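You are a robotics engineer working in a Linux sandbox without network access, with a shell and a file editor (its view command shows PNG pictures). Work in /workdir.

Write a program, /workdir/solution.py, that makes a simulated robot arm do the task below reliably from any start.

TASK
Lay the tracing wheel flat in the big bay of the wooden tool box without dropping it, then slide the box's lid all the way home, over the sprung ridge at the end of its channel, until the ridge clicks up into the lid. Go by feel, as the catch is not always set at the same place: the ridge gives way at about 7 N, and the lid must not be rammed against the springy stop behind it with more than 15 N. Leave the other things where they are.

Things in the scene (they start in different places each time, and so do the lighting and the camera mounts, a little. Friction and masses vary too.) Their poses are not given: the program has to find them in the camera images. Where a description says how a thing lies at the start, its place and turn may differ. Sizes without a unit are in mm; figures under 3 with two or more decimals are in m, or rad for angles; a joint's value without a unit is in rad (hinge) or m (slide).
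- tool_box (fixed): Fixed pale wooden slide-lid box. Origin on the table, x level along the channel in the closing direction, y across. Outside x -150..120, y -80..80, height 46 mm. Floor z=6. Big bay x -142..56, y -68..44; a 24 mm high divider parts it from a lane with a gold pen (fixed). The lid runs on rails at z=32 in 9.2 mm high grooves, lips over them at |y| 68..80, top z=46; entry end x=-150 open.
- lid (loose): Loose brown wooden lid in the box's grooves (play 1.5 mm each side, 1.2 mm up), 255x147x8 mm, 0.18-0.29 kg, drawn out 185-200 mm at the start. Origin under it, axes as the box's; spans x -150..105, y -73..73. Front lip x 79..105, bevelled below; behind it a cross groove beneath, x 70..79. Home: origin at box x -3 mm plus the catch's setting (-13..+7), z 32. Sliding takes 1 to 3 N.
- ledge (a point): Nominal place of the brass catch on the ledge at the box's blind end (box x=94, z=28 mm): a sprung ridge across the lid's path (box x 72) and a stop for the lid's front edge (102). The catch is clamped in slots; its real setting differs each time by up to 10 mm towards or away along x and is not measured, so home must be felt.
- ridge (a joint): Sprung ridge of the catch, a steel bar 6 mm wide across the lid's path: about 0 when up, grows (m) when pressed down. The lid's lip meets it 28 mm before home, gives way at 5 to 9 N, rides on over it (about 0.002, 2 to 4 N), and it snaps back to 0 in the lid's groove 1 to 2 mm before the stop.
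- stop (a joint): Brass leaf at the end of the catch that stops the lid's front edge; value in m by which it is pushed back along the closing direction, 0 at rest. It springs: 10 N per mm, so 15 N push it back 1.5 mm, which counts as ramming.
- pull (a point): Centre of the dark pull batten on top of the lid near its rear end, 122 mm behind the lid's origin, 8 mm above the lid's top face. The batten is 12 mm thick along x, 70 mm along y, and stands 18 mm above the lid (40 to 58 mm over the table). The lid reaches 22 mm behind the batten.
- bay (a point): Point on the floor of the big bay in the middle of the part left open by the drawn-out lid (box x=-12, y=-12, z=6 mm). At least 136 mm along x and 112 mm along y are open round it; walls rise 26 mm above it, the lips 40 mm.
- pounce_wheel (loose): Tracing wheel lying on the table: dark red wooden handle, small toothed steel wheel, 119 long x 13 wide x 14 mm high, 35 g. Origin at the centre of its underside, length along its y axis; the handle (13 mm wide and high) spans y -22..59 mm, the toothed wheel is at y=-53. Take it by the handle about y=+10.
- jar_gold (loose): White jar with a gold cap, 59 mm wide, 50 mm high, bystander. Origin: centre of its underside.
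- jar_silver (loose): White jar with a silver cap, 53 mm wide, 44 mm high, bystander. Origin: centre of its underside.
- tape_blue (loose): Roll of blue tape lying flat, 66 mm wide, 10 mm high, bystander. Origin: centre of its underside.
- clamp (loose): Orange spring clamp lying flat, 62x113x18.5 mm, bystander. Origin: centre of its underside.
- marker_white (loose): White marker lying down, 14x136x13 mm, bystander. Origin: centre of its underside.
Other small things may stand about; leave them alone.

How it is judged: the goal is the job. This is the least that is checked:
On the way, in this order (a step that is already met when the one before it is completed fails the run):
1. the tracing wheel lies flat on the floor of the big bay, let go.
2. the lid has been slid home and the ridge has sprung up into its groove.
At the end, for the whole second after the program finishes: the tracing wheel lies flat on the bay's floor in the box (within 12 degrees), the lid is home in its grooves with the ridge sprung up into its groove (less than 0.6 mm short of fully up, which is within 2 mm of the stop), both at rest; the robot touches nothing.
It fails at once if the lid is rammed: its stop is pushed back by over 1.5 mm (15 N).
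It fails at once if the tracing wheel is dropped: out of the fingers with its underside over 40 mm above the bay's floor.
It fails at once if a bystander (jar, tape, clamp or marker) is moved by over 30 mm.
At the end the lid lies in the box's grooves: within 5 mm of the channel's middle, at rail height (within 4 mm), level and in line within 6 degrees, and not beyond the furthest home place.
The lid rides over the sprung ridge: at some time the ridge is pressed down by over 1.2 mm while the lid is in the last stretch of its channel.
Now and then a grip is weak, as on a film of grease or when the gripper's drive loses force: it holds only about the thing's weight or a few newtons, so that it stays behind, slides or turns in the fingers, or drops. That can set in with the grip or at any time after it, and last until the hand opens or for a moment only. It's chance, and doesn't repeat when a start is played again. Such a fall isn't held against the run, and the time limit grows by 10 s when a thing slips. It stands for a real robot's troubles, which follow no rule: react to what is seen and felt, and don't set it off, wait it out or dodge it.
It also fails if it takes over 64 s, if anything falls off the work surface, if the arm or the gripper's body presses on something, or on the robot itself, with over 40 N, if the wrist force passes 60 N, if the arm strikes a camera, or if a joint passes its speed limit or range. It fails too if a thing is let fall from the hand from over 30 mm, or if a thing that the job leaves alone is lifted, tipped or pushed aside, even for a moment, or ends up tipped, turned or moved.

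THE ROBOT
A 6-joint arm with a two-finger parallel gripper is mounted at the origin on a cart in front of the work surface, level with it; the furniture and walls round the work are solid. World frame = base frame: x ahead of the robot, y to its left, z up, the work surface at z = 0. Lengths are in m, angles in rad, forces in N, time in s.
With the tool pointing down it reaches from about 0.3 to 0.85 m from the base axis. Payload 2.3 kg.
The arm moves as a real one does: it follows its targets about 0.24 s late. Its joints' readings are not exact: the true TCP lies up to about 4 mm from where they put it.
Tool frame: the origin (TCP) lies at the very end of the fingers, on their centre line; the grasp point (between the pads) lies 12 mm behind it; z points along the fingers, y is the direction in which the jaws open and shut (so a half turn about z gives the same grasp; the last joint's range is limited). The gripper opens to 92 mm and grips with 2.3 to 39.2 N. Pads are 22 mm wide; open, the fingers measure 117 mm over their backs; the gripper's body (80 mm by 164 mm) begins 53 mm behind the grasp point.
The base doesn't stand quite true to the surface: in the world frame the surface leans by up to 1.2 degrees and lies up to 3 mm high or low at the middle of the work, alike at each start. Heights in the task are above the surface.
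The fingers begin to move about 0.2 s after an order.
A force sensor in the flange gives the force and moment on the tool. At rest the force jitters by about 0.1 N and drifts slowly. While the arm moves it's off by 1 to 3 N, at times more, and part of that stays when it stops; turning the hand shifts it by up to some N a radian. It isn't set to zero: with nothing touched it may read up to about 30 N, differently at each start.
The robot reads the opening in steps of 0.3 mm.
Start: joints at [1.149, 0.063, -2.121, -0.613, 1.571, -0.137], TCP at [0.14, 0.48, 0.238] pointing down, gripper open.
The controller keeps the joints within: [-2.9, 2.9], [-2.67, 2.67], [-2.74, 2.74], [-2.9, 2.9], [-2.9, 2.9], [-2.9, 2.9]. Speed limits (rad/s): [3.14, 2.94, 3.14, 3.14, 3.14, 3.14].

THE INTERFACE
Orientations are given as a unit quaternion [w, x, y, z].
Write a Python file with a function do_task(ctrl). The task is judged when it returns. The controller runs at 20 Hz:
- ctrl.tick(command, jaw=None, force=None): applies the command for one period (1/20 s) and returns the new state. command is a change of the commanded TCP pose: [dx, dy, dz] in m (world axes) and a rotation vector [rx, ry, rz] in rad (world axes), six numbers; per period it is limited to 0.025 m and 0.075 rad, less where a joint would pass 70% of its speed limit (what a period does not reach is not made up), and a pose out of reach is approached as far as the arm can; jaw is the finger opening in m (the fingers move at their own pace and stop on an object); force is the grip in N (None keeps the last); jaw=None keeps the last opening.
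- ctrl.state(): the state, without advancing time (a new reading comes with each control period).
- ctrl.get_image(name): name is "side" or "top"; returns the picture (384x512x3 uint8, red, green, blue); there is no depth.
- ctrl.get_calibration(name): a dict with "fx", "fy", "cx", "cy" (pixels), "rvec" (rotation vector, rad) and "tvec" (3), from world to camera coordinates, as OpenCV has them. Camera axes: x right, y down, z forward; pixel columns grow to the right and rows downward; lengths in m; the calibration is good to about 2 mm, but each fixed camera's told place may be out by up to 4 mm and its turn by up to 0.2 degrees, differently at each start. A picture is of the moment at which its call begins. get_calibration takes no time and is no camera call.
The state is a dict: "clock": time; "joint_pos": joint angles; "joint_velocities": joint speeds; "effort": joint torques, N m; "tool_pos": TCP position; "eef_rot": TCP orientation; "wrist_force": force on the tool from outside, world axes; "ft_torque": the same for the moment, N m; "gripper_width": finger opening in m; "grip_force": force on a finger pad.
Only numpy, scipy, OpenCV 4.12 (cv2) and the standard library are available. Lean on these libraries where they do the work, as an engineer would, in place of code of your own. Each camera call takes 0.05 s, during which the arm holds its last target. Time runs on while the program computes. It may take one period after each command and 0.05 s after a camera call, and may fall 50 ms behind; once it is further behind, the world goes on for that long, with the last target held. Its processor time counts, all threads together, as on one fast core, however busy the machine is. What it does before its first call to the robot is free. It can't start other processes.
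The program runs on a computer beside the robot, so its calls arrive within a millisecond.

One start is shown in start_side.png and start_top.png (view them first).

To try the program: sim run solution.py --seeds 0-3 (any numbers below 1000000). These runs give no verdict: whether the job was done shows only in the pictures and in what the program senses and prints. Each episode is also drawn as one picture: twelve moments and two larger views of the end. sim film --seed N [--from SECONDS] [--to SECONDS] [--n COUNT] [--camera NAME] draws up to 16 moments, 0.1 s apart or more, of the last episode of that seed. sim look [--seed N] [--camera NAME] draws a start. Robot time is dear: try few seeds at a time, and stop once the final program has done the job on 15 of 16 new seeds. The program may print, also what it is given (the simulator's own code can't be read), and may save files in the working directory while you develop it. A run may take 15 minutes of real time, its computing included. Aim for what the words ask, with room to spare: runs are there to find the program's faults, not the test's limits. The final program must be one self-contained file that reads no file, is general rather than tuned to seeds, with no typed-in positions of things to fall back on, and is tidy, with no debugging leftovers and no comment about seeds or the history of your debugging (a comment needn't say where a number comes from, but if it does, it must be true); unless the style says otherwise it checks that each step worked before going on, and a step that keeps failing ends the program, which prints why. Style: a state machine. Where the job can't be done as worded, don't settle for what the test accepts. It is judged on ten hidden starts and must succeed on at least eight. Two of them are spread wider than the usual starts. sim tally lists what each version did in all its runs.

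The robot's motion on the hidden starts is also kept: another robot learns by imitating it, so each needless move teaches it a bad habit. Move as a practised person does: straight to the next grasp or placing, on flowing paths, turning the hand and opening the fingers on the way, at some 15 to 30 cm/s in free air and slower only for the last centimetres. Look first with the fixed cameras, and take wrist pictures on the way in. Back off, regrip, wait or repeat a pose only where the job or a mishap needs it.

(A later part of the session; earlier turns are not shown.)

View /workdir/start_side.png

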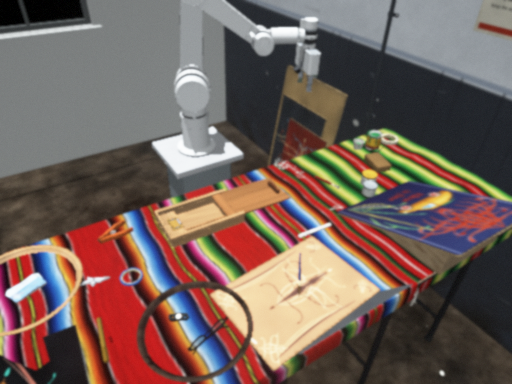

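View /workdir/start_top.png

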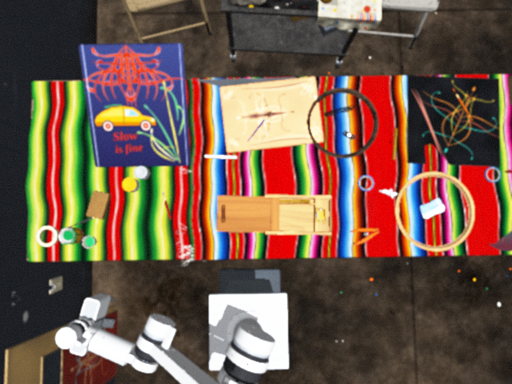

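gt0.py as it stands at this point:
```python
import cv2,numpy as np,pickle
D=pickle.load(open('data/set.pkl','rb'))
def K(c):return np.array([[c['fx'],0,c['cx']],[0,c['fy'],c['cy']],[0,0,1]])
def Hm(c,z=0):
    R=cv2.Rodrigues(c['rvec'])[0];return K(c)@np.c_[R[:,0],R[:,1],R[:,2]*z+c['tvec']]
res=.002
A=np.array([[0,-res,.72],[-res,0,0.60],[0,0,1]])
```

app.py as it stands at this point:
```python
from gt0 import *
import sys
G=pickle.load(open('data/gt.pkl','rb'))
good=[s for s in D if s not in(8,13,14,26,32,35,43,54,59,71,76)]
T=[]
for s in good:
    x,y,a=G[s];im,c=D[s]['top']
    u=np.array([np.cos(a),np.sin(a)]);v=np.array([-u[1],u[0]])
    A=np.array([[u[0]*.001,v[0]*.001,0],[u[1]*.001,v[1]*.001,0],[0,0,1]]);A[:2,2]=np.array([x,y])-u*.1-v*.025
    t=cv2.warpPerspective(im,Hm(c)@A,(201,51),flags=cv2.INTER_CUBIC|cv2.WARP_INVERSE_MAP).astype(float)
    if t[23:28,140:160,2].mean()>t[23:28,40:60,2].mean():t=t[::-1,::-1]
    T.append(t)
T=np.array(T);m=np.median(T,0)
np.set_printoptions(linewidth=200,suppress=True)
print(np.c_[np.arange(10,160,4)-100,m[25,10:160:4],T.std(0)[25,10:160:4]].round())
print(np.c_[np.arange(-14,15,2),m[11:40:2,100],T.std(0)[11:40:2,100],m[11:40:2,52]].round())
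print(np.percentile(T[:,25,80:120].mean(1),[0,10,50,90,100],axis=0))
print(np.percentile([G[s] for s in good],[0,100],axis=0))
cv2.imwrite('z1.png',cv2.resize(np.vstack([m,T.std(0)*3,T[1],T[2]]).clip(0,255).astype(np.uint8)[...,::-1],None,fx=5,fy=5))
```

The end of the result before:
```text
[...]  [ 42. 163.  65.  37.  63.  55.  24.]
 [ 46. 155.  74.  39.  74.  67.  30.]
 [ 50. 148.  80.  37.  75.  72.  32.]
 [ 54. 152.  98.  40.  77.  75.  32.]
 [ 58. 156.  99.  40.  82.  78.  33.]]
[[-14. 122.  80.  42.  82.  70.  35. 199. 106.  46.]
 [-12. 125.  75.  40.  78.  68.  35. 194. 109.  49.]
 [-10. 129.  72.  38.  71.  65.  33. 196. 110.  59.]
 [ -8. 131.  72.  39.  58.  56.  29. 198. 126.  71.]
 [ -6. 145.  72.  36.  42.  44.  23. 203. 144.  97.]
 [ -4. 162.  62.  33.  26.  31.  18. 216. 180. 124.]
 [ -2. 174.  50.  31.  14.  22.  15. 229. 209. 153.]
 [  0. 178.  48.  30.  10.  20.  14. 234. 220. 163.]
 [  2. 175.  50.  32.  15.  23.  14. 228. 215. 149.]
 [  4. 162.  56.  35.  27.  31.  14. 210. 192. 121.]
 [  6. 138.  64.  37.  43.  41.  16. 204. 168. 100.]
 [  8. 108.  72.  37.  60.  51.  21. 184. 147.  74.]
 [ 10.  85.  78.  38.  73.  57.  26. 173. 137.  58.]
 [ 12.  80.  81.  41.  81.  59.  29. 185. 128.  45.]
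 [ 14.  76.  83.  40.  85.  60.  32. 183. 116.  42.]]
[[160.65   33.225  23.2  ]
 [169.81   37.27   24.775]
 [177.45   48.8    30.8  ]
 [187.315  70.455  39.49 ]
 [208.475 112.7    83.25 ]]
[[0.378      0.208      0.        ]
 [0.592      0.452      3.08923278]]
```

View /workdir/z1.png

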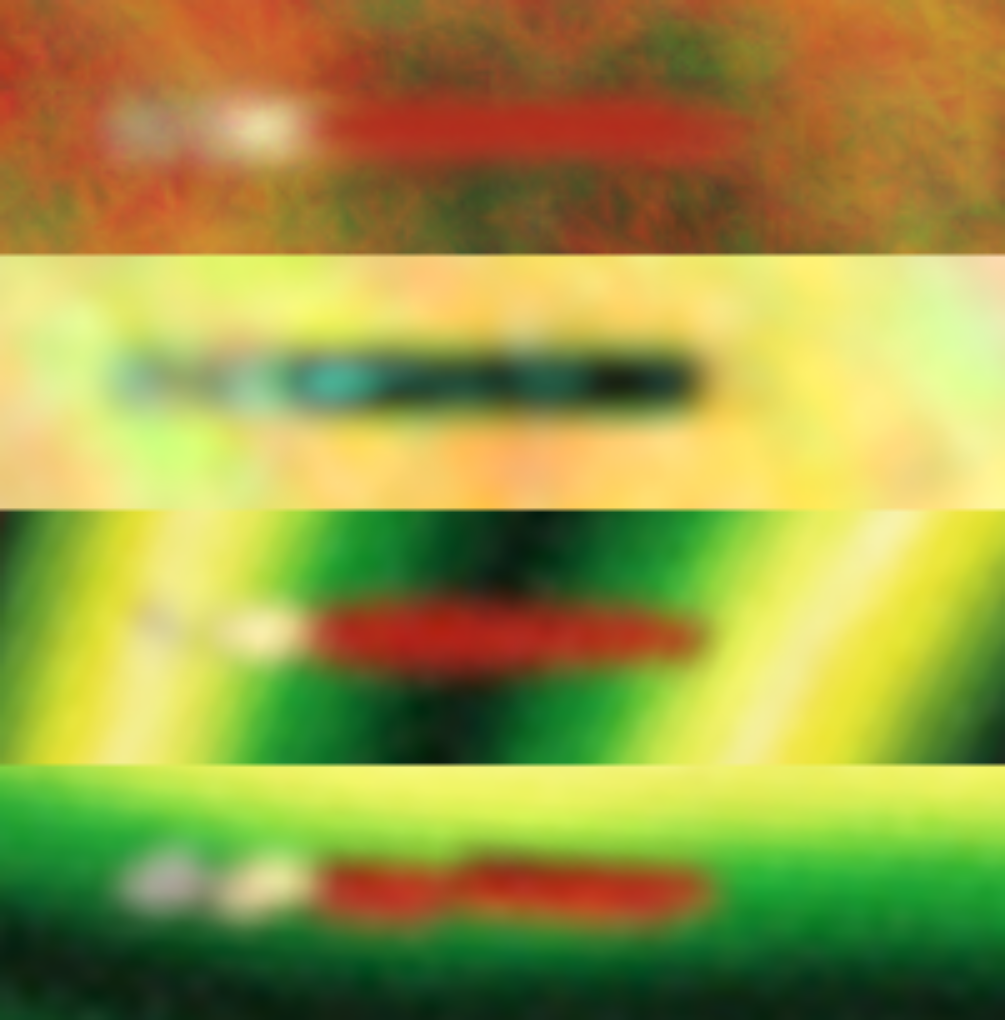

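```bash
cd /workdir; cat > vision.py <<'E'
import cv2
import numpy as np
from scipy import ndimage, optimize
from scipy.spatial.transform import Rotation

cv2.setNumThreads(1)

# ---------------------------------------------------------------- things (m)
BOX_X, BOX_HALF, BOX_TOP = (-0.150, 0.120), 0.080, 0.046
BAY_END, BAY_Y, BAY_FLOOR = 0.056, (-0.068, 0.044), 0.006
LID_X, LID_HALF, LID_TOP = (-0.150, 0.105), 0.0735, 0.040
LID_DRAWN = -0.195            # box x of the drawn-out lid's origin, before it is measured
BATTEN_X, BATTEN_HALF, BATTEN_TOP = (-0.128, -0.116), 0.035, 0.058
WHEEL_HALF, WHEEL_RADIUS, WHEEL_GRASP = 0.0595, 0.0065, 0.010
# The wheel from above: (from y, to y, width, colour) of handle, ferrule and toothed disc.
WHEEL_PARTS = ((-0.022, 0.058, 0.012, (178, 40, 26)),
               (-0.037, -0.022, 0.011, (252, 232, 172)),
               (-0.059, -0.047, 0.008, (180, 175, 172)))
REACH = (0.28, 0.87)
BLUR = 0.0032                 # the top camera's blur on the table


def unit(angle):
    return np.array([np.cos(angle), np.sin(angle)])


def wrap(angle, period=2 * np.pi):
    return (angle + period / 2) % period - period / 2


# ---------------------------------------------------------------- vision
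class View:
    """One picture with its calibration. Heights are above the surface z = plane . (x, y, 1)."""

    def __init__(self, image, cal, plane):
        self.image = np.asarray(image, np.float32)
        k = np.array([[cal["fx"], 0, cal["cx"]], [0, cal["fy"], cal["cy"]], [0, 0, 1]])
        shear = np.eye(4)
        shear[2, [0, 1, 3]] = plane
        self.matrix = k @ np.c_[cv2.Rodrigues(np.asarray(cal["rvec"], float))[0], cal["tvec"]] @ shear

    def pixels(self, xy, height):
        m = self.matrix
        p = xy @ m[:, :2].T + np.multiply.outer(height, m[:, 2]) + m[:, 3]
        return (p[..., :2] / p[..., 2:]).astype(np.float32)

    def colours(self, xy, height):
        """Colours seen at a two-dimensional array of places."""
        return cv2.remap(self.image, self.pixels(xy, height), None, cv2.INTER_CUBIC,
                         borderMode=cv2.BORDER_REPLICATE)


class Grid:
    """A map of the surface: rows run along x, columns along y."""

    def __init__(self, low, high, step):
        self.step = step
        self.xy = np.stack(np.meshgrid(*(np.arange(a, b, step) for a, b in zip(low, high)),
                                       indexing="ij"), -1)

    def offsets(self, radius, angle):
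        """Coordinates along and across a direction, for a square kernel."""
        n = int(np.ceil(radius / self.step))
        d = np.stack(np.mgrid[-n:n + 1, -n:n + 1], -1) * self.step
        return d @ unit(angle), d @ unit(angle + np.pi / 2)

    def best_match(self, maps, kernels, allowed):
        """Score, place and angle at which the kernels best match the maps."""
        best = (-np.inf, None, None)
        for angle, parts in kernels:
            score = sum(cv2.filter2D(m, -1, k, borderType=cv2.BORDER_CONSTANT)
                        for m, k in zip(maps, parts))
            _, top, _, (col, row) = cv2.minMaxLoc(score, allowed.astype(np.uint8))
            if top > best[0]:
                best = (top, self.xy[row, col], angle)
        return best


def in_reach(xy):
    radius = np.linalg.norm(xy, axis=-1)
    return (radius > REACH[0]) & (radius < REACH[1])


class Box:
    """Pose of the tool box, and the box x of its lid's origin."""

    def __init__(self, x, y, yaw, lid):
        self.origin, self.yaw, self.lid = np.array([x, y]), yaw, lid
        self.axes = np.array([unit(yaw), unit(yaw + np.pi / 2)])

    def to_world(self, local):
        return np.asarray(local) @ self.axes + self.origin

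    def to_local(self, xy):
        return (xy - self.origin) @ self.axes.T

    def covers(self, xy, margin):
        x, y = np.moveaxis(self.to_local(xy), -1, 0)
        return ((x > self.lid + LID_X[0] - margin) & (x < BOX_X[1] + margin)
                & (abs(y) < BOX_HALF + margin))

    def edge_contrast(self, view):
        """Mean colour step across the edges of the box, the lid and the batten."""
        rear, front = self.lid + LID_X[0], self.lid + LID_X[1]
        edges = [((BOX_X[1], -0.07), (BOX_X[1], 0.07), BOX_TOP),
                 ((rear, -0.06), (rear, 0.06), LID_TOP),
                 ((front, -0.06), (front, 0.04), LID_TOP)]
        for side in (-1, 1):
            stations = np.linspace(BOX_X[0] + 0.01, BOX_X[1] - 0.01, 3)
            edges += [((a, side * BOX_HALF), (b, side * BOX_HALF), BOX_TOP)
                      for a, b in zip(stations, stations[1:])]
            edges.append(((rear + 0.01, side * LID_HALF), (BOX_X[0] - 0.01, side * LID_HALF), LID_TOP))
        a, b, height = (np.array(column) for column in zip(*edges))
        normal = (b - a)[:, ::-1] / np.linalg.norm(b - a, axis=1, keepdims=True)
        points = np.linspace(a, b, 24)
        inner, outer = (view.colours(self.to_world(points + s * normal), height) for s in (-0.003, 0.003))
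        return np.linalg.norm(inner - outer, axis=-1).mean()


def find_box(view):
    """Match a pale box with a brown lid to the picture, then fit its edges. None if unseen."""
    grid = Grid((0.1, -0.8), (1.0, 0.8), 0.01)
    hue, saturation, value = cv2.split(cv2.cvtColor(view.colours(grid.xy, LID_TOP).clip(0, 255),
                                                    cv2.COLOR_RGB2HSV))
    wood = (hue > 18) & (hue < 58) & (saturation > 0.2) & (saturation < 0.78) & (value > 120)
    maps = [m.astype(np.float32) for m in (wood & (hue < 38), wood & (hue >= 38), wood)]
    kernels = []
    for angle in np.radians(np.arange(0, 360, 4)):
        x, y = grid.offsets(0.39, angle)
        rear, front = LID_DRAWN + LID_X[0], LID_DRAWN + LID_X[1]
        lid = (x > rear) & (x < front) & (abs(y) < LID_HALF)
        tray = (x >= front) & (x < BOX_X[1]) & (abs(y) < BOX_HALF)
        around = (x > rear - 0.03) & (x < BOX_X[1] + 0.03) & (abs(y) < BOX_HALF + 0.03) & ~lid & ~tray
        kernels.append((angle, [lid / lid.sum() / 2, tray / tray.sum() / 2, around / around.sum() / -2]))
    score, xy, yaw = grid.best_match(maps, kernels, in_reach(grid.xy))
    if score < 0.4:
        return None
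    fit = np.array([*xy, yaw, LID_DRAWN])
    for blur, spread in ((2.0, 0.008), (0.5, 0.002)):
        soft = copy.copy(view)
        soft.image = cv2.GaussianBlur(view.image, None, blur)
        simplex = fit + np.vstack([np.zeros(4), np.diag([1, 1, 4, 1]) * spread])
        fit = optimize.minimize(lambda p: -Box(*p).edge_contrast(soft), fit, method="Nelder-Mead",
                                options=dict(initial_simplex=simplex, xatol=2e-4, fatol=0.05)).x
    return Box(*fit)


def bare_cloth(picture, valid):
    """The striped cloth without small things on it: a median taken along the wavy stripes."""
    d_row, d_col = (cv2.Sobel(picture, -1, *order) for order in ((0, 1), (1, 0)))
    rr, rc, cc = ((a * b).sum(-1) for a, b in ((d_row, d_row), (d_row, d_col), (d_col, d_col)))
    weight = (valid & (rr < 0.2 * cc)) / np.sqrt(cc + 1e3)
    rc, cc = (cv2.GaussianBlur((m * weight).astype(np.float32), None, sigmaX=12, sigmaY=3) for m in (rc, cc))
    slope = -rc / (cc + 1e-3)
    masked = np.where(valid[..., None], picture, np.float32(np.nan))
    samples, stride = [masked], 4
    for step in (-stride, stride):
        row, col = np.indices(valid.shape, np.float32)
        for _ in range(9):
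            col = col + step * cv2.remap(slope, col, row + step / 2, cv2.INTER_LINEAR)
            row = row + step
            samples.append(cv2.remap(masked, col, row, cv2.INTER_LINEAR, borderValue=(np.nan,) * 3))
    ranked = np.sort(np.stack(samples, -1))
    middle = np.isfinite(ranked).sum(-1, keepdims=True) // 2
    return np.where(valid[..., None], np.take_along_axis(ranked, middle, -1)[..., 0], picture)


def wheel_cover(along, across):
    """How much of each blurred pixel each part of the wheel covers."""
    def band(v, low, high):
        return special.ndtr((v - low) / BLUR) - special.ndtr((v - high) / BLUR)
    return [band(along, a, b) * band(across, -w / 2, w / 2) for a, b, w, _ in WHEEL_PARTS]


def wheel_evidence(picture, background, painted):
    """Per pixel, how much better the painted picture explains it than the background does."""
    without, with_wheel = (((picture - m) ** 2).sum(-1) + 20.0 ** 2 for m in (background, painted))
    return np.log(without / with_wheel)


def find_wheel(grid, picture, background, allowed):
    """Score, place and direction (from toothed wheel to handle's end) of the best match."""
    maps = [np.maximum(*(wheel_evidence(picture, background, background + share * (np.float32(colour) - background))
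                         for share in (0.6, 0.9))) * allowed for *_, colour in WHEEL_PARTS]
    kernels = []
    for angle in np.radians(np.arange(0, 360, 6)):
        covers = [c ** 4 for c in wheel_cover(*grid.offsets(0.063, angle))]
        kernels.append((angle, [share * c / c.sum() for c, share in zip(covers, (0.65, 0.25, 0.1))]))
    s0, xy, angle = grid.best_match(maps, kernels, allowed)

    offset = grid.xy - xy
    near = (abs(offset @ unit(angle)) < 0.08) & (abs(offset @ unit(angle + np.pi / 2)) < 0.025) & allowed
    places, seen, behind = grid.xy[near], picture[near], background[near]

    def misfit(p):
        offset = places - p[:2]
        covers = wheel_cover(offset @ unit(p[2]), offset @ unit(p[2] + np.pi / 2))
        painted = behind + sum(c[:, None] * (np.array(part[3]) - behind) for c, part in zip(covers, WHEEL_PARTS))
        return -wheel_evidence(seen, behind, painted).sum() * grid.step ** 2 / (0.1 * 0.013)

    start = np.array([*xy, angle])
    simplex = start + np.vstack([np.zeros(3), np.diag([0.003, 0.003, 0.06])])
    fit = optimize.minimize(misfit, start, method="Nelder-Mead",
                            options=dict(initial_simplex=simplex, xatol=3e-4, fatol=0.01))
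    return (s0,-fit.fun), fit.x[:2], fit.x[2]
E
sed -i 's/^import cv2$/import copy\n\nimport cv2/; s/import ndimage, optimize/import optimize, special/' vision.py
cat > tv.py <<'E'
import pickle,time
from vision import *
D=pickle.load(open('data/set.pkl','rb'));G=pickle.load(open('data/gt.pkl','rb'))
tiles=[];tb=[];out={}
for s in D:
    v=View(*D[s]['top'],(0,0,0))
    t0=time.time();b=find_box(v);t1=time.time()
    g=Grid((.25,-.75),(.85,.75),.003)
    pic=v.colours(g.xy,.007);valid=~b.covers(g.xy,.008)
    bg=bare_cloth(pic,valid);t2=time.time()
    al=valid&in_reach(g.xy)
    sc,xy,a=find_wheel(g,pic,bg,al);t3=time.time()
    sc2,xy2,_=find_wheel(g,pic,bg,al&(np.linalg.norm(g.xy-xy,axis=-1)>.07))
    h=xy+.0185*unit(a)
    out[s]=(b,xy,a)
    print(s,np.round([*b.origin,np.degrees(b.yaw),b.lid,b.edge_contrast(v)],3),'|',np.round(sc,2),np.round(sc2,2),np.round(xy2,2),'err',np.round((h-G[s][:2])*1e3),round(np.degrees(wrap(a-G[s][2],np.pi))),np.round([t1-t0,t2-t1,t3-t2],2))
    gg=Grid(xy-.08,xy+.0795,.001);t=v.colours(gg.xy,.007).clip(0,255).astype(np.uint8)
    for k,c in((-.053,(0,255,255)),(.059,(255,255,255))):cv2.circle(t,tuple(int(q) for q in (80+1e3*k*unit(a))[::-1]),9,c,1)
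    cv2.putText(t,str(s),(2,14),0,.5,(255,255,255),2);tiles.append(t)
    if s==8:cv2.imwrite('z2.png',cv2.resize(np.vstack([pic,bg,abs(pic-bg)*2]).clip(0,255)[...,::-1],None,fx=2.5,fy=2.5))
    gg=Grid((-.1,-.37),(.1,.15),.002);loc=gg.xy[...,::-1];t=v.colours(b.to_world(loc),.043).clip(0,255).astype(np.uint8)[:100,:260].copy()
    P=lambda x,y:(int(round((x+.37)/.002)),int(round((y+.1)/.002)))
    cv2.rectangle(t,P(-.15,-.08),P(.12,.08),(0,0,255));cv2.rectangle(t,P(b.lid-.15,-.0735),P(b.lid+.105,.0735),(0,0,0));cv2.rectangle(t,P(b.lid-.128,-.035),P(b.lid-.116,.035),(0,255,255));tb.append(t)
pickle.dump(out,open('data/det.pkl','wb'))
cv2.imwrite('z1.png',np.vstack([np.hstack(tiles[i:i+10]) for i in range(0,80,10)])[...,::-1])
cv2.imwrite('z3.png',np.vstack([np.hstack(tb[i:i+7]) for i in range(0,77,7)])[...,::-1])
E
python3 tv.py
```

View /workdir/z1.png

View /workdir/z2.png

View /workdir/z3.png

```text
0 [ 4.37000e-01 -1.74000e-01  2.58994e+02 -1.87000e-01  1.17541e+02] | [2.58 2.18] [1.97 1.58] [0.4  0.69] err [-1. -0.] -1 [0.46 0.16 0.99]
1 [ 4.34000e-01 -1.99000e-01  2.72495e+02 -1.92000e-01  1.16207e+02] | [2.89 3.48] [1.84 1.4 ] [0.4  0.68] err [-0. -2.] 1 [0.39 0.09 1.04]
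2 [ 5.23000e-01 -2.48000e-01  2.73261e+02 -1.99000e-01  1.28757e+02] | [2.79 2.55] [1.77 2.02] [0.29 0.15] err [ 2. -2.] 1 [0.49 0.1  1.01]
3 [ 4.63000e-01 -2.53000e-01  2.71712e+02 -2.03000e-01  1.35733e+02] | [2.96 2.9 ] [1.7  1.43] [0.4  0.69] err [-2. -3.] -1 [0.44 0.1  1.02]
4 [ 5.48000e-01 -1.92000e-01  2.60280e+02 -1.95000e-01  1.22676e+02] | [2.84 3.52] [2.18 1.81] [0.71 0.08] err [ 1. -2.] -1 [0.46 0.09 1.01]
5 [ 4.76000e-01 -2.04000e-01  2.64998e+02 -2.01000e-01  1.23202e+02] | [2.62 2.78] [1.51 0.85] [ 0.76 -0.12] err [  5. -13.] 1 [0.46 0.11 1.05]
6 [ 4.94000e-01 -2.84000e-01  2.68437e+02 -1.93000e-01  1.18936e+02] | [2.15 2.2 ] [1.48 1.14] [0.36 0.25] err [-21. -15.] 7 [0.4  0.1  1.04]
7 [ 5.39000e-01 -2.25000e-01  2.81115e+02 -1.99000e-01  1.27231e+02] | [2.38 2.54] [1.46 0.93] [ 0.76 -0.15] err [-2.  0.] -1 [0.45 0.12 1.  ]
8 [ 5.07000e-01 -1.47000e-01  2.76684e+02 -1.93000e-01  1.15892e+02] | [2.96 2.22] [1.64 1.65] [0.29 0.15] err [ 50. 158.] 35 [0.43 0.1  1.05]
9 [ 5.35000e-01 -1.78000e-01  2.75440e+02 -1.99000e-01  1.23013e+02] | [1.9  2.05] [1.53 0.88] [ 0.76 -0.13] err [-0.  1.] 0 [0.45 0.11 1.07]
10 [ 5.53000e-01 -2.64000e-01  2.61953e+02 -1.97000e-01  1.15760e+02] | [2.62 2.57] [2.15 2.67] [0.73 0.05] err [ 0. -2.] -1 [0.48 0.12 1.06]
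11 [ 5.04000e-01 -1.95000e-01  2.59195e+02 -2.13000e-01  1.11556e+02] | [2.39 2.88] [1.71 1.91] [0.29 0.15] err [ 1. -1.] 1 [0.45 0.1  1.02]
12 [ 4.63000e-01 -2.16000e-01  2.62762e+02 -1.92000e-01  1.23986e+02] | [1.92 2.14] [1.6  1.33] [0.4  0.69] err [ 2. -3.] 2 [0.41 0.13 1.09]
13 [ 5.58000e-01 -1.72000e-01  2.64487e+02 -2.01000e-01  1.15378e+02] | [2.68 2.  ] [1.89 2.18] [0.71 0.03] err [-43. 153.] 64 [0.43 0.11 1.07]
14 [ 5.35000e-01 -1.37000e-01  2.79493e+02 -1.91000e-01  1.06617e+02] | [2.09 2.1 ] [1.77 1.48] [0.4  0.69] err [-123.   42.] 49 [0.47 0.13 0.99]
15 [ 4.70000e-01 -1.93000e-01  2.59418e+02 -1.92000e-01  1.10889e+02] | [2.26 2.3 ] [1.49 1.09] [ 0.43 -0.65] err [-0.  0.] 2 [0.44 0.11 1.11]
16 [ 4.90000e-01 -2.29000e-01  2.64892e+02 -1.89000e-01  1.32736e+02] | [2.79 2.53] [1.48 0.89] [ 0.76 -0.12] err [14.  3.] -2 [0.39 0.1  1.02]
17 [ 4.87000e-01 -2.51000e-01  2.64568e+02 -1.98000e-01  1.12087e+02] | [2.32 2.46] [1.43 1.05] [0.4  0.69] err [-2. -4.] 2 [0.44 0.11 1.06]
18 [ 4.61000e-01 -2.00000e-01  2.73219e+02 -2.00000e-01  1.11645e+02] | [2.7  2.56] [1.95 1.95] [0.28 0.15] err [-1. -3.] 0 [0.43 0.13 1.02]
19 [ 4.97000e-01 -2.83000e-01  2.79533e+02 -1.98000e-01  1.07879e+02] | [2.88 3.27] [1.6  1.76] [0.29 0.15] err [-1. -1.] -3 [0.49 0.09 1.06]
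20 [ 4.78000e-01 -2.33000e-01  2.60465e+02 -1.96000e-01  1.09146e+02] | [2.37 2.75] [1.66 0.95] [ 0.44 -0.65] err [-1. -4.] 1 [0.43 0.12 1.11]
21 [ 5.63000e-01 -1.99000e-01  2.60498e+02 -1.93000e-01  1.05054e+02] | [2.2  1.63] [1.98 1.98] [0.49 0.3 ] err [ 255. -396.] 1 [0.43 0.09 1.  ]
22 [ 5.35000e-01 -1.92000e-01  2.78214e+02 -1.90000e-01  1.28885e+02] | [1.74 1.45] [1.44 0.93] [ 0.76 -0.15] err [ 163. -223.] -68 [0.44 0.14 1.03]
23 [ 4.93000e-01 -2.67000e-01  2.75351e+02 -2.04000e-01  1.22538e+02] | [2.92 2.59] [2.05 2.04] [0.29 0.15] err [-0. -1.] -1 [0.45 0.1  1.02]
24 [ 5.58000e-01 -2.33000e-01  2.70028e+02 -1.96000e-01  1.40641e+02] | [2.84 3.14] [2.17 1.78] [0.74 0.05] err [-1. -2.] -1 [0.44 0.09 0.95]
25 [ 4.95000e-01 -2.11000e-01  2.66860e+02 -1.98000e-01  1.06811e+02] | [1.62 1.75] [1.38 0.98] [0.4  0.69] err [-166. -189.] -41 [0.42 0.09 1.05]
26 [ 5.01000e-01 -1.61000e-01  2.78407e+02 -2.12000e-01  1.05638e+02] | [2.52 1.9 ] [1.62 1.41] [0.4  0.69] err [ 37. 164.] 5 [0.44 0.12 1.05]
27 [ 5.66000e-01 -2.68000e-01  2.59746e+02 -1.95000e-01  1.23429e+02] | [3.37 4.32] [2.15 1.62] [ 0.75 -0.14] err [-7.  1.] -1 [0.44 0.09 1.02]
28 [ 5.56000e-01 -2.28000e-01  2.59285e+02 -2.02000e-01  1.23065e+02] | [2.21 1.55] [2.16 2.06] [0.44 0.24] err [ 292. -311.] -14 [0.46 0.09 1.01]
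29 [ 5.12000e-01 -1.65000e-01  2.64492e+02 -2.01000e-01  1.19723e+02] | [3.33 4.16] [1.88 1.57] [0.4  0.69] err [-11.  -6.] 1 [0.45 0.12 1.02]
30 [ 5.23000e-01 -2.90000e-01  2.72119e+02 -1.98000e-01  1.04636e+02] | [2.86 3.19] [1.53 1.  ] [ 0.76 -0.32] err [ 0. -4.] 0 [0.47 0.09 1.01]
31 [ 4.31000e-01 -1.97000e-01  2.70652e+02 -1.92000e-01  1.18433e+02] | [2.4  2.11] [1.52 0.92] [0.4  0.68] err [ 2. -1.] 1 [0.44 0.12 1.  ]
32 [ 4.62000e-01 -1.64000e-01  2.65860e+02 -1.95000e-01  1.33392e+02] | [2.15 1.81] [1.56 1.04] [0.72 0.08] err [-23.  84.] 43 [0.42 0.1  1.  ]
33 [ 4.54000e-01 -2.47000e-01  2.64237e+02 -1.97000e-01  1.24624e+02] | [2.2  2.22] [1.58 1.21] [0.4  0.69] err [ 4. -8.] 0 [0.41 0.09 1.  ]
34 [ 5.22000e-01 -2.71000e-01  2.79499e+02 -2.03000e-01  1.15052e+02] | [1.95 1.87] [1.66 1.2 ] [0.37 0.25] err [12.  6.] -4 [0.44 0.12 0.99]
35 [ 4.68000e-01 -1.60000e-01  2.66463e+02 -1.98000e-01  9.79600e+01] | [1.64 1.41] [1.43 1.58] [0.29 0.15] err [100.  99.] 49 [0.43 0.09 1.02]
36 [ 4.54000e-01 -2.19000e-01  2.75767e+02 -1.89000e-01  1.17074e+02] | [3.17 4.04] [1.37 1.06] [ 0.44 -0.65] err [-1.  0.] -1 [0.49 0.09 1.03]
37 [ 5.64000e-01 -2.02000e-01  2.74640e+02 -1.97000e-01  1.19056e+02] | [2.58 2.65] [1.41 1.01] [0.3  0.26] err [ 1. -1.] -4 [0.44 0.12 1.09]
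38 [ 4.27000e-01 -2.93000e-01  2.60762e+02 -1.88000e-01  1.13254e+02] | [2.08 2.01] [1.53 1.18] [ 0.44 -0.65] err [  5. -16.] 1 [0.42 0.14 1.04]
39 [ 4.37000e-01 -3.38000e-01  2.59096e+02 -1.97000e-01  1.23084e+02] | [3.25 3.8 ] [1.5 1.3] [0.4  0.69] err [14. -5.] 3 [0.43 0.09 0.98]
40 [ 4.92000e-01 -2.95000e-01  2.64065e+02 -1.93000e-01  1.08656e+02] | [1.68 1.4 ] [1.63 1.7 ] [0.29 0.15] err [-3.  1.] 1 [0.46 0.1  1.01]
41 [ 4.71000e-01 -1.64000e-01  2.72758e+02 -1.95000e-01  1.13185e+02] | [2.63 2.1 ] [1.8  1.51] [0.4  0.69] err [ 1. -1.] 1 [0.45 0.1  1.04]
42 [ 5.62000e-01 -2.50000e-01  2.72838e+02 -1.92000e-01  1.13495e+02] | [2.1  2.13] [2.02 1.35] [0.71 0.08] err [1. 1.] -2 [0.47 0.15 1.03]
43 [ 4.85000e-01 -1.68000e-01  2.70738e+02 -1.98000e-01  1.36184e+02] | [1.83 1.82] [1.53 1.19] [0.4  0.69] err [  4. 121.] 18 [0.44 0.09 1.05]
44 [ 4.81000e-01 -2.67000e-01  2.80676e+02 -2.02000e-01  1.21985e+02] | [1.88 1.52] [1.72 1.27] [0.4  0.69] err [-0. -1.] -1 [0.44 0.17 0.96]
45 [ 5.71000e-01 -2.08000e-01  2.77072e+02 -1.79000e-01  1.07836e+02] | [2.74 2.79] [1.75 1.95] [0.29 0.15] err [-28. -12.] 2 [0.44 0.1  1.  ]
46 [ 5.57000e-01 -2.47000e-01  2.72710e+02 -1.91000e-01  1.31654e+02] | [2.12 1.5 ] [2.07 2.08] [0.52 0.32] err [ 192. -243.] 6 [0.43 0.13 0.98]
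47 [ 4.54000e-01 -2.04000e-01  2.62934e+02 -1.91000e-01  1.24585e+02] | [3.13 3.35] [1.59 1.29] [0.4  0.69] err [-1. -3.] 2 [0.4  0.09 0.91]
48 [ 5.35000e-01 -2.58000e-01  2.74281e+02 -1.95000e-01  1.14332e+02] | [1.76 1.35] [1.43 0.92] [ 0.76 -0.15] err [-160.  447.] 37 [0.4  0.09 0.96]
49 [ 4.83000e-01 -2.89000e-01  2.72826e+02 -1.89000e-01  1.12987e+02] | [2.16 2.  ] [1.37 1.49] [0.29 0.15] err [-2. -2.] -1 [0.4  0.13 0.94]
50 [ 5.54000e-01 -1.99000e-01  2.79309e+02 -1.87000e-01  1.14518e+02] | [2.74 1.98] [1.67 1.46] [0.4  0.69] err [-7. 11.] 2 [0.44 0.09 0.95]
51 [ 4.51000e-01 -2.44000e-01  2.63412e+02 -1.92000e-01  1.27565e+02] | [1.63 1.1 ] [1.61 1.58] [0.55 0.29] err [ 150. -232.] -50 [0.44 0.1  1.06]
52 [ 5.51000e-01 -2.36000e-01  2.58791e+02 -1.94000e-01  1.18281e+02] | [3.19 2.91] [2.03 1.22] [ 0.75 -0.1 ] err [ 1. -3.] 1 [0.45 0.14 1.03]
53 [ 5.09000e-01 -2.83000e-01  2.79780e+02 -2.00000e-01  1.06545e+02] | [2.64 2.69] [1.93 1.68] [0.4  0.69] err [-3.  2.] -2 [0.45 0.12 1.04]
54 [ 4.4800e-01 -1.6200e-01  2.7165e+02 -2.0100e-01  9.7377e+01] | [2.75 2.99] [1.45 1.19] [0.71 0.08] err [ 35. 191.] 51 [0.42 0.1  1.05]
55 [ 4.63000e-01 -2.00000e-01  2.63812e+02 -2.01000e-01  1.11861e+02] | [2.19 2.1 ] [1.5  1.45] [0.28 0.15] err [ 2. -2.] 2 [0.47 0.13 0.95]
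56 [ 4.97000e-01 -1.81000e-01  2.74844e+02 -1.98000e-01  1.20324e+02] | [2.01 1.74] [1.89 1.51] [0.4  0.69] err [ 1. -3.] -1 [0.45 0.1  1.05]
57 [ 4.31000e-01 -1.92000e-01  2.70056e+02 -1.99000e-01  1.13703e+02] | [3.25 3.28] [1.48 1.01] [ 0.44 -0.65] err [-0. -3.] -1 [0.38 0.09 0.96]
58 [ 4.96000e-01 -2.65000e-01  2.63274e+02 -1.91000e-01  1.04413e+02] | [1.97 1.54] [1.4  1.11] [0.4  0.69] err [-1. -3.] -5 [0.49 0.13 0.98]
59 [ 5.17000e-01 -1.53000e-01  2.58514e+02 -1.99000e-01  1.10406e+02] | [1.94 1.64] [1.45 1.1 ] [ 0.44 -0.65] err [  82. -116.] 50 [0.41 0.08 0.91]
60 [ 4.17000e-01 -2.21000e-01  2.60967e+02 -1.98000e-01  1.10656e+02] | [1.82 1.71] [1.61 1.32] [0.4  0.69] err [-0. -0.] -1 [0.39 0.09 0.94]
61 [ 4.32000e-01 -1.86000e-01  2.60941e+02 -1.88000e-01  1.16371e+02] | [2.2  2.17] [1.51 0.8 ] [ 0.76 -0.13] err [-3. -1.] 2 [0.41 0.08 0.92]
62 [ 5.61000e-01 -2.41000e-01  2.76346e+02 -1.96000e-01  1.25145e+02] | [2.82 3.47] [1.5 0.8] [ 0.76 -0.13] err [ 1. -2.] -1 [0.45 0.12 0.89]
63 [ 5.61000e-01 -1.69000e-01  2.67180e+02 -1.98000e-01  1.19774e+02] | [3.23 4.02] [1.81 2.18] [0.73 0.02] err [ 6. -4.] 4 [0.4  0.08 0.89]
64 [ 5.64000e-01 -1.86000e-01  2.65826e+02 -1.90000e-01  1.29671e+02] | [2.93 2.78] [2.49 2.49] [0.72 0.06] err [-4. -4.] -2 [0.37 0.09 0.9 ]
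65 [ 5.32000e-01 -2.06000e-01  2.66689e+02 -1.91000e-01  1.10497e+02] | [2.57 2.66] [1.55 0.93] [ 0.44 -0.65] err [-1.  6.] -2 [0.38 0.11 0.87]
66 [ 4.83000e-01 -2.73000e-01  2.64545e+02 -1.99000e-01  1.16715e+02] | [1.73 1.17] [1.4 0.9] [ 0.76 -0.15] err [39.  3.] 5 [0.38 0.08 0.85]
67 [ 4.36000e-01 -1.92000e-01  2.67671e+02 -1.86000e-01  1.11917e+02] | [2.32 2.25] [1.46 0.84] [ 0.77 -0.31] err [ 13. -11.] -2 [0.41 0.15 1.03]
68 [ 5.27000e-01 -2.57000e-01  2.72748e+02 -1.90000e-01  9.75800e+01] | [2.99 3.47] [1.56 1.23] [0.4  0.69] err [ 5. -7.] -2 [0.43 0.12 1.06]
69 [ 4.97000e-01 -2.87000e-01  2.66203e+02 -1.94000e-01  1.06436e+02] | [2.34 2.53] [1.76 1.6 ] [0.4  0.69] err [ 0. -2.] -1 [0.45 0.15 1.03]
70 [ 4.45000e-01 -1.76000e-01  2.60581e+02 -2.01000e-01  1.11215e+02] | [2.78 2.89] [1.82 2.06] [0.29 0.15] err [ 4. -5.] -2 [0.44 0.11 0.98]
71 [ 4.88000e-01 -1.59000e-01  2.73086e+02 -2.00000e-01  8.06490e+01] | [2.31 2.42] [1.6  1.67] [0.29 0.15] err [ 1. 68.] -80 [0.46 0.1  1.05]
72 [ 5.24000e-01 -1.78000e-01  2.62264e+02 -1.89000e-01  1.09290e+02] | [1.78 1.56] [1.7  1.54] [0.57 0.22] err [-173.  489.] 58 [0.44 0.14 1.06]
73 [ 5.42000e-01 -2.71000e-01  2.81091e+02 -1.99000e-01  1.14692e+02] | [2.63 3.48] [1.75 1.77] [0.29 0.15] err [-2. -2.] 2 [0.47 0.1  1.03]
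74 [ 4.89000e-01 -1.84000e-01  2.63123e+02 -2.00000e-01  1.13080e+02] | [3.12 3.19] [1.85 2.06] [0.29 0.15] err [-13.   3.] 1 [0.46 0.13 1.06]
75 [ 5.10000e-01 -2.75000e-01  2.80647e+02 -2.00000e-01  1.12043e+02] | [1.97 2.01] [1.55 1.53] [0.28 0.15] err [ 0. -2.] 1 [0.43 0.11 1.05]
76 [ 5.39000e-01 -1.37000e-01  2.74959e+02 -1.96000e-01  1.10203e+02] | [3.62 4.4 ] [1.53 1.07] [0.39 0.69] err [ 37. 226.] 12 [0.41 0.14 1.05]
77 [ 4.62000e-01 -1.95000e-01  2.62104e+02 -2.01000e-01  1.11127e+02] | [3.19 2.35] [1.68 1.29] [0.4  0.68] err [ 2. -3.] 2 [0.44 0.09 0.99]
78 [ 5.07000e-01 -1.95000e-01  2.77676e+02 -1.99000e-01  1.27547e+02] | [2.57 2.62] [1.51 0.9 ] [ 0.76 -0.12] err [-6. 11.] 2 [0.39 0.1  1.1 ]
79 [ 4.38000e-01 -1.99000e-01  2.59357e+02 -2.06000e-01  9.61070e+01] | [2.95 2.72] [1.53 1.82] [0.29 0.14] err [2. 5.] -2 [0.45 0.12 1.01]
[ WARN:0@23.947] global loadsave.cpp:1063 imwrite_ Unsupported depth image for selected encoder is fallbacked to CV_8U.
```

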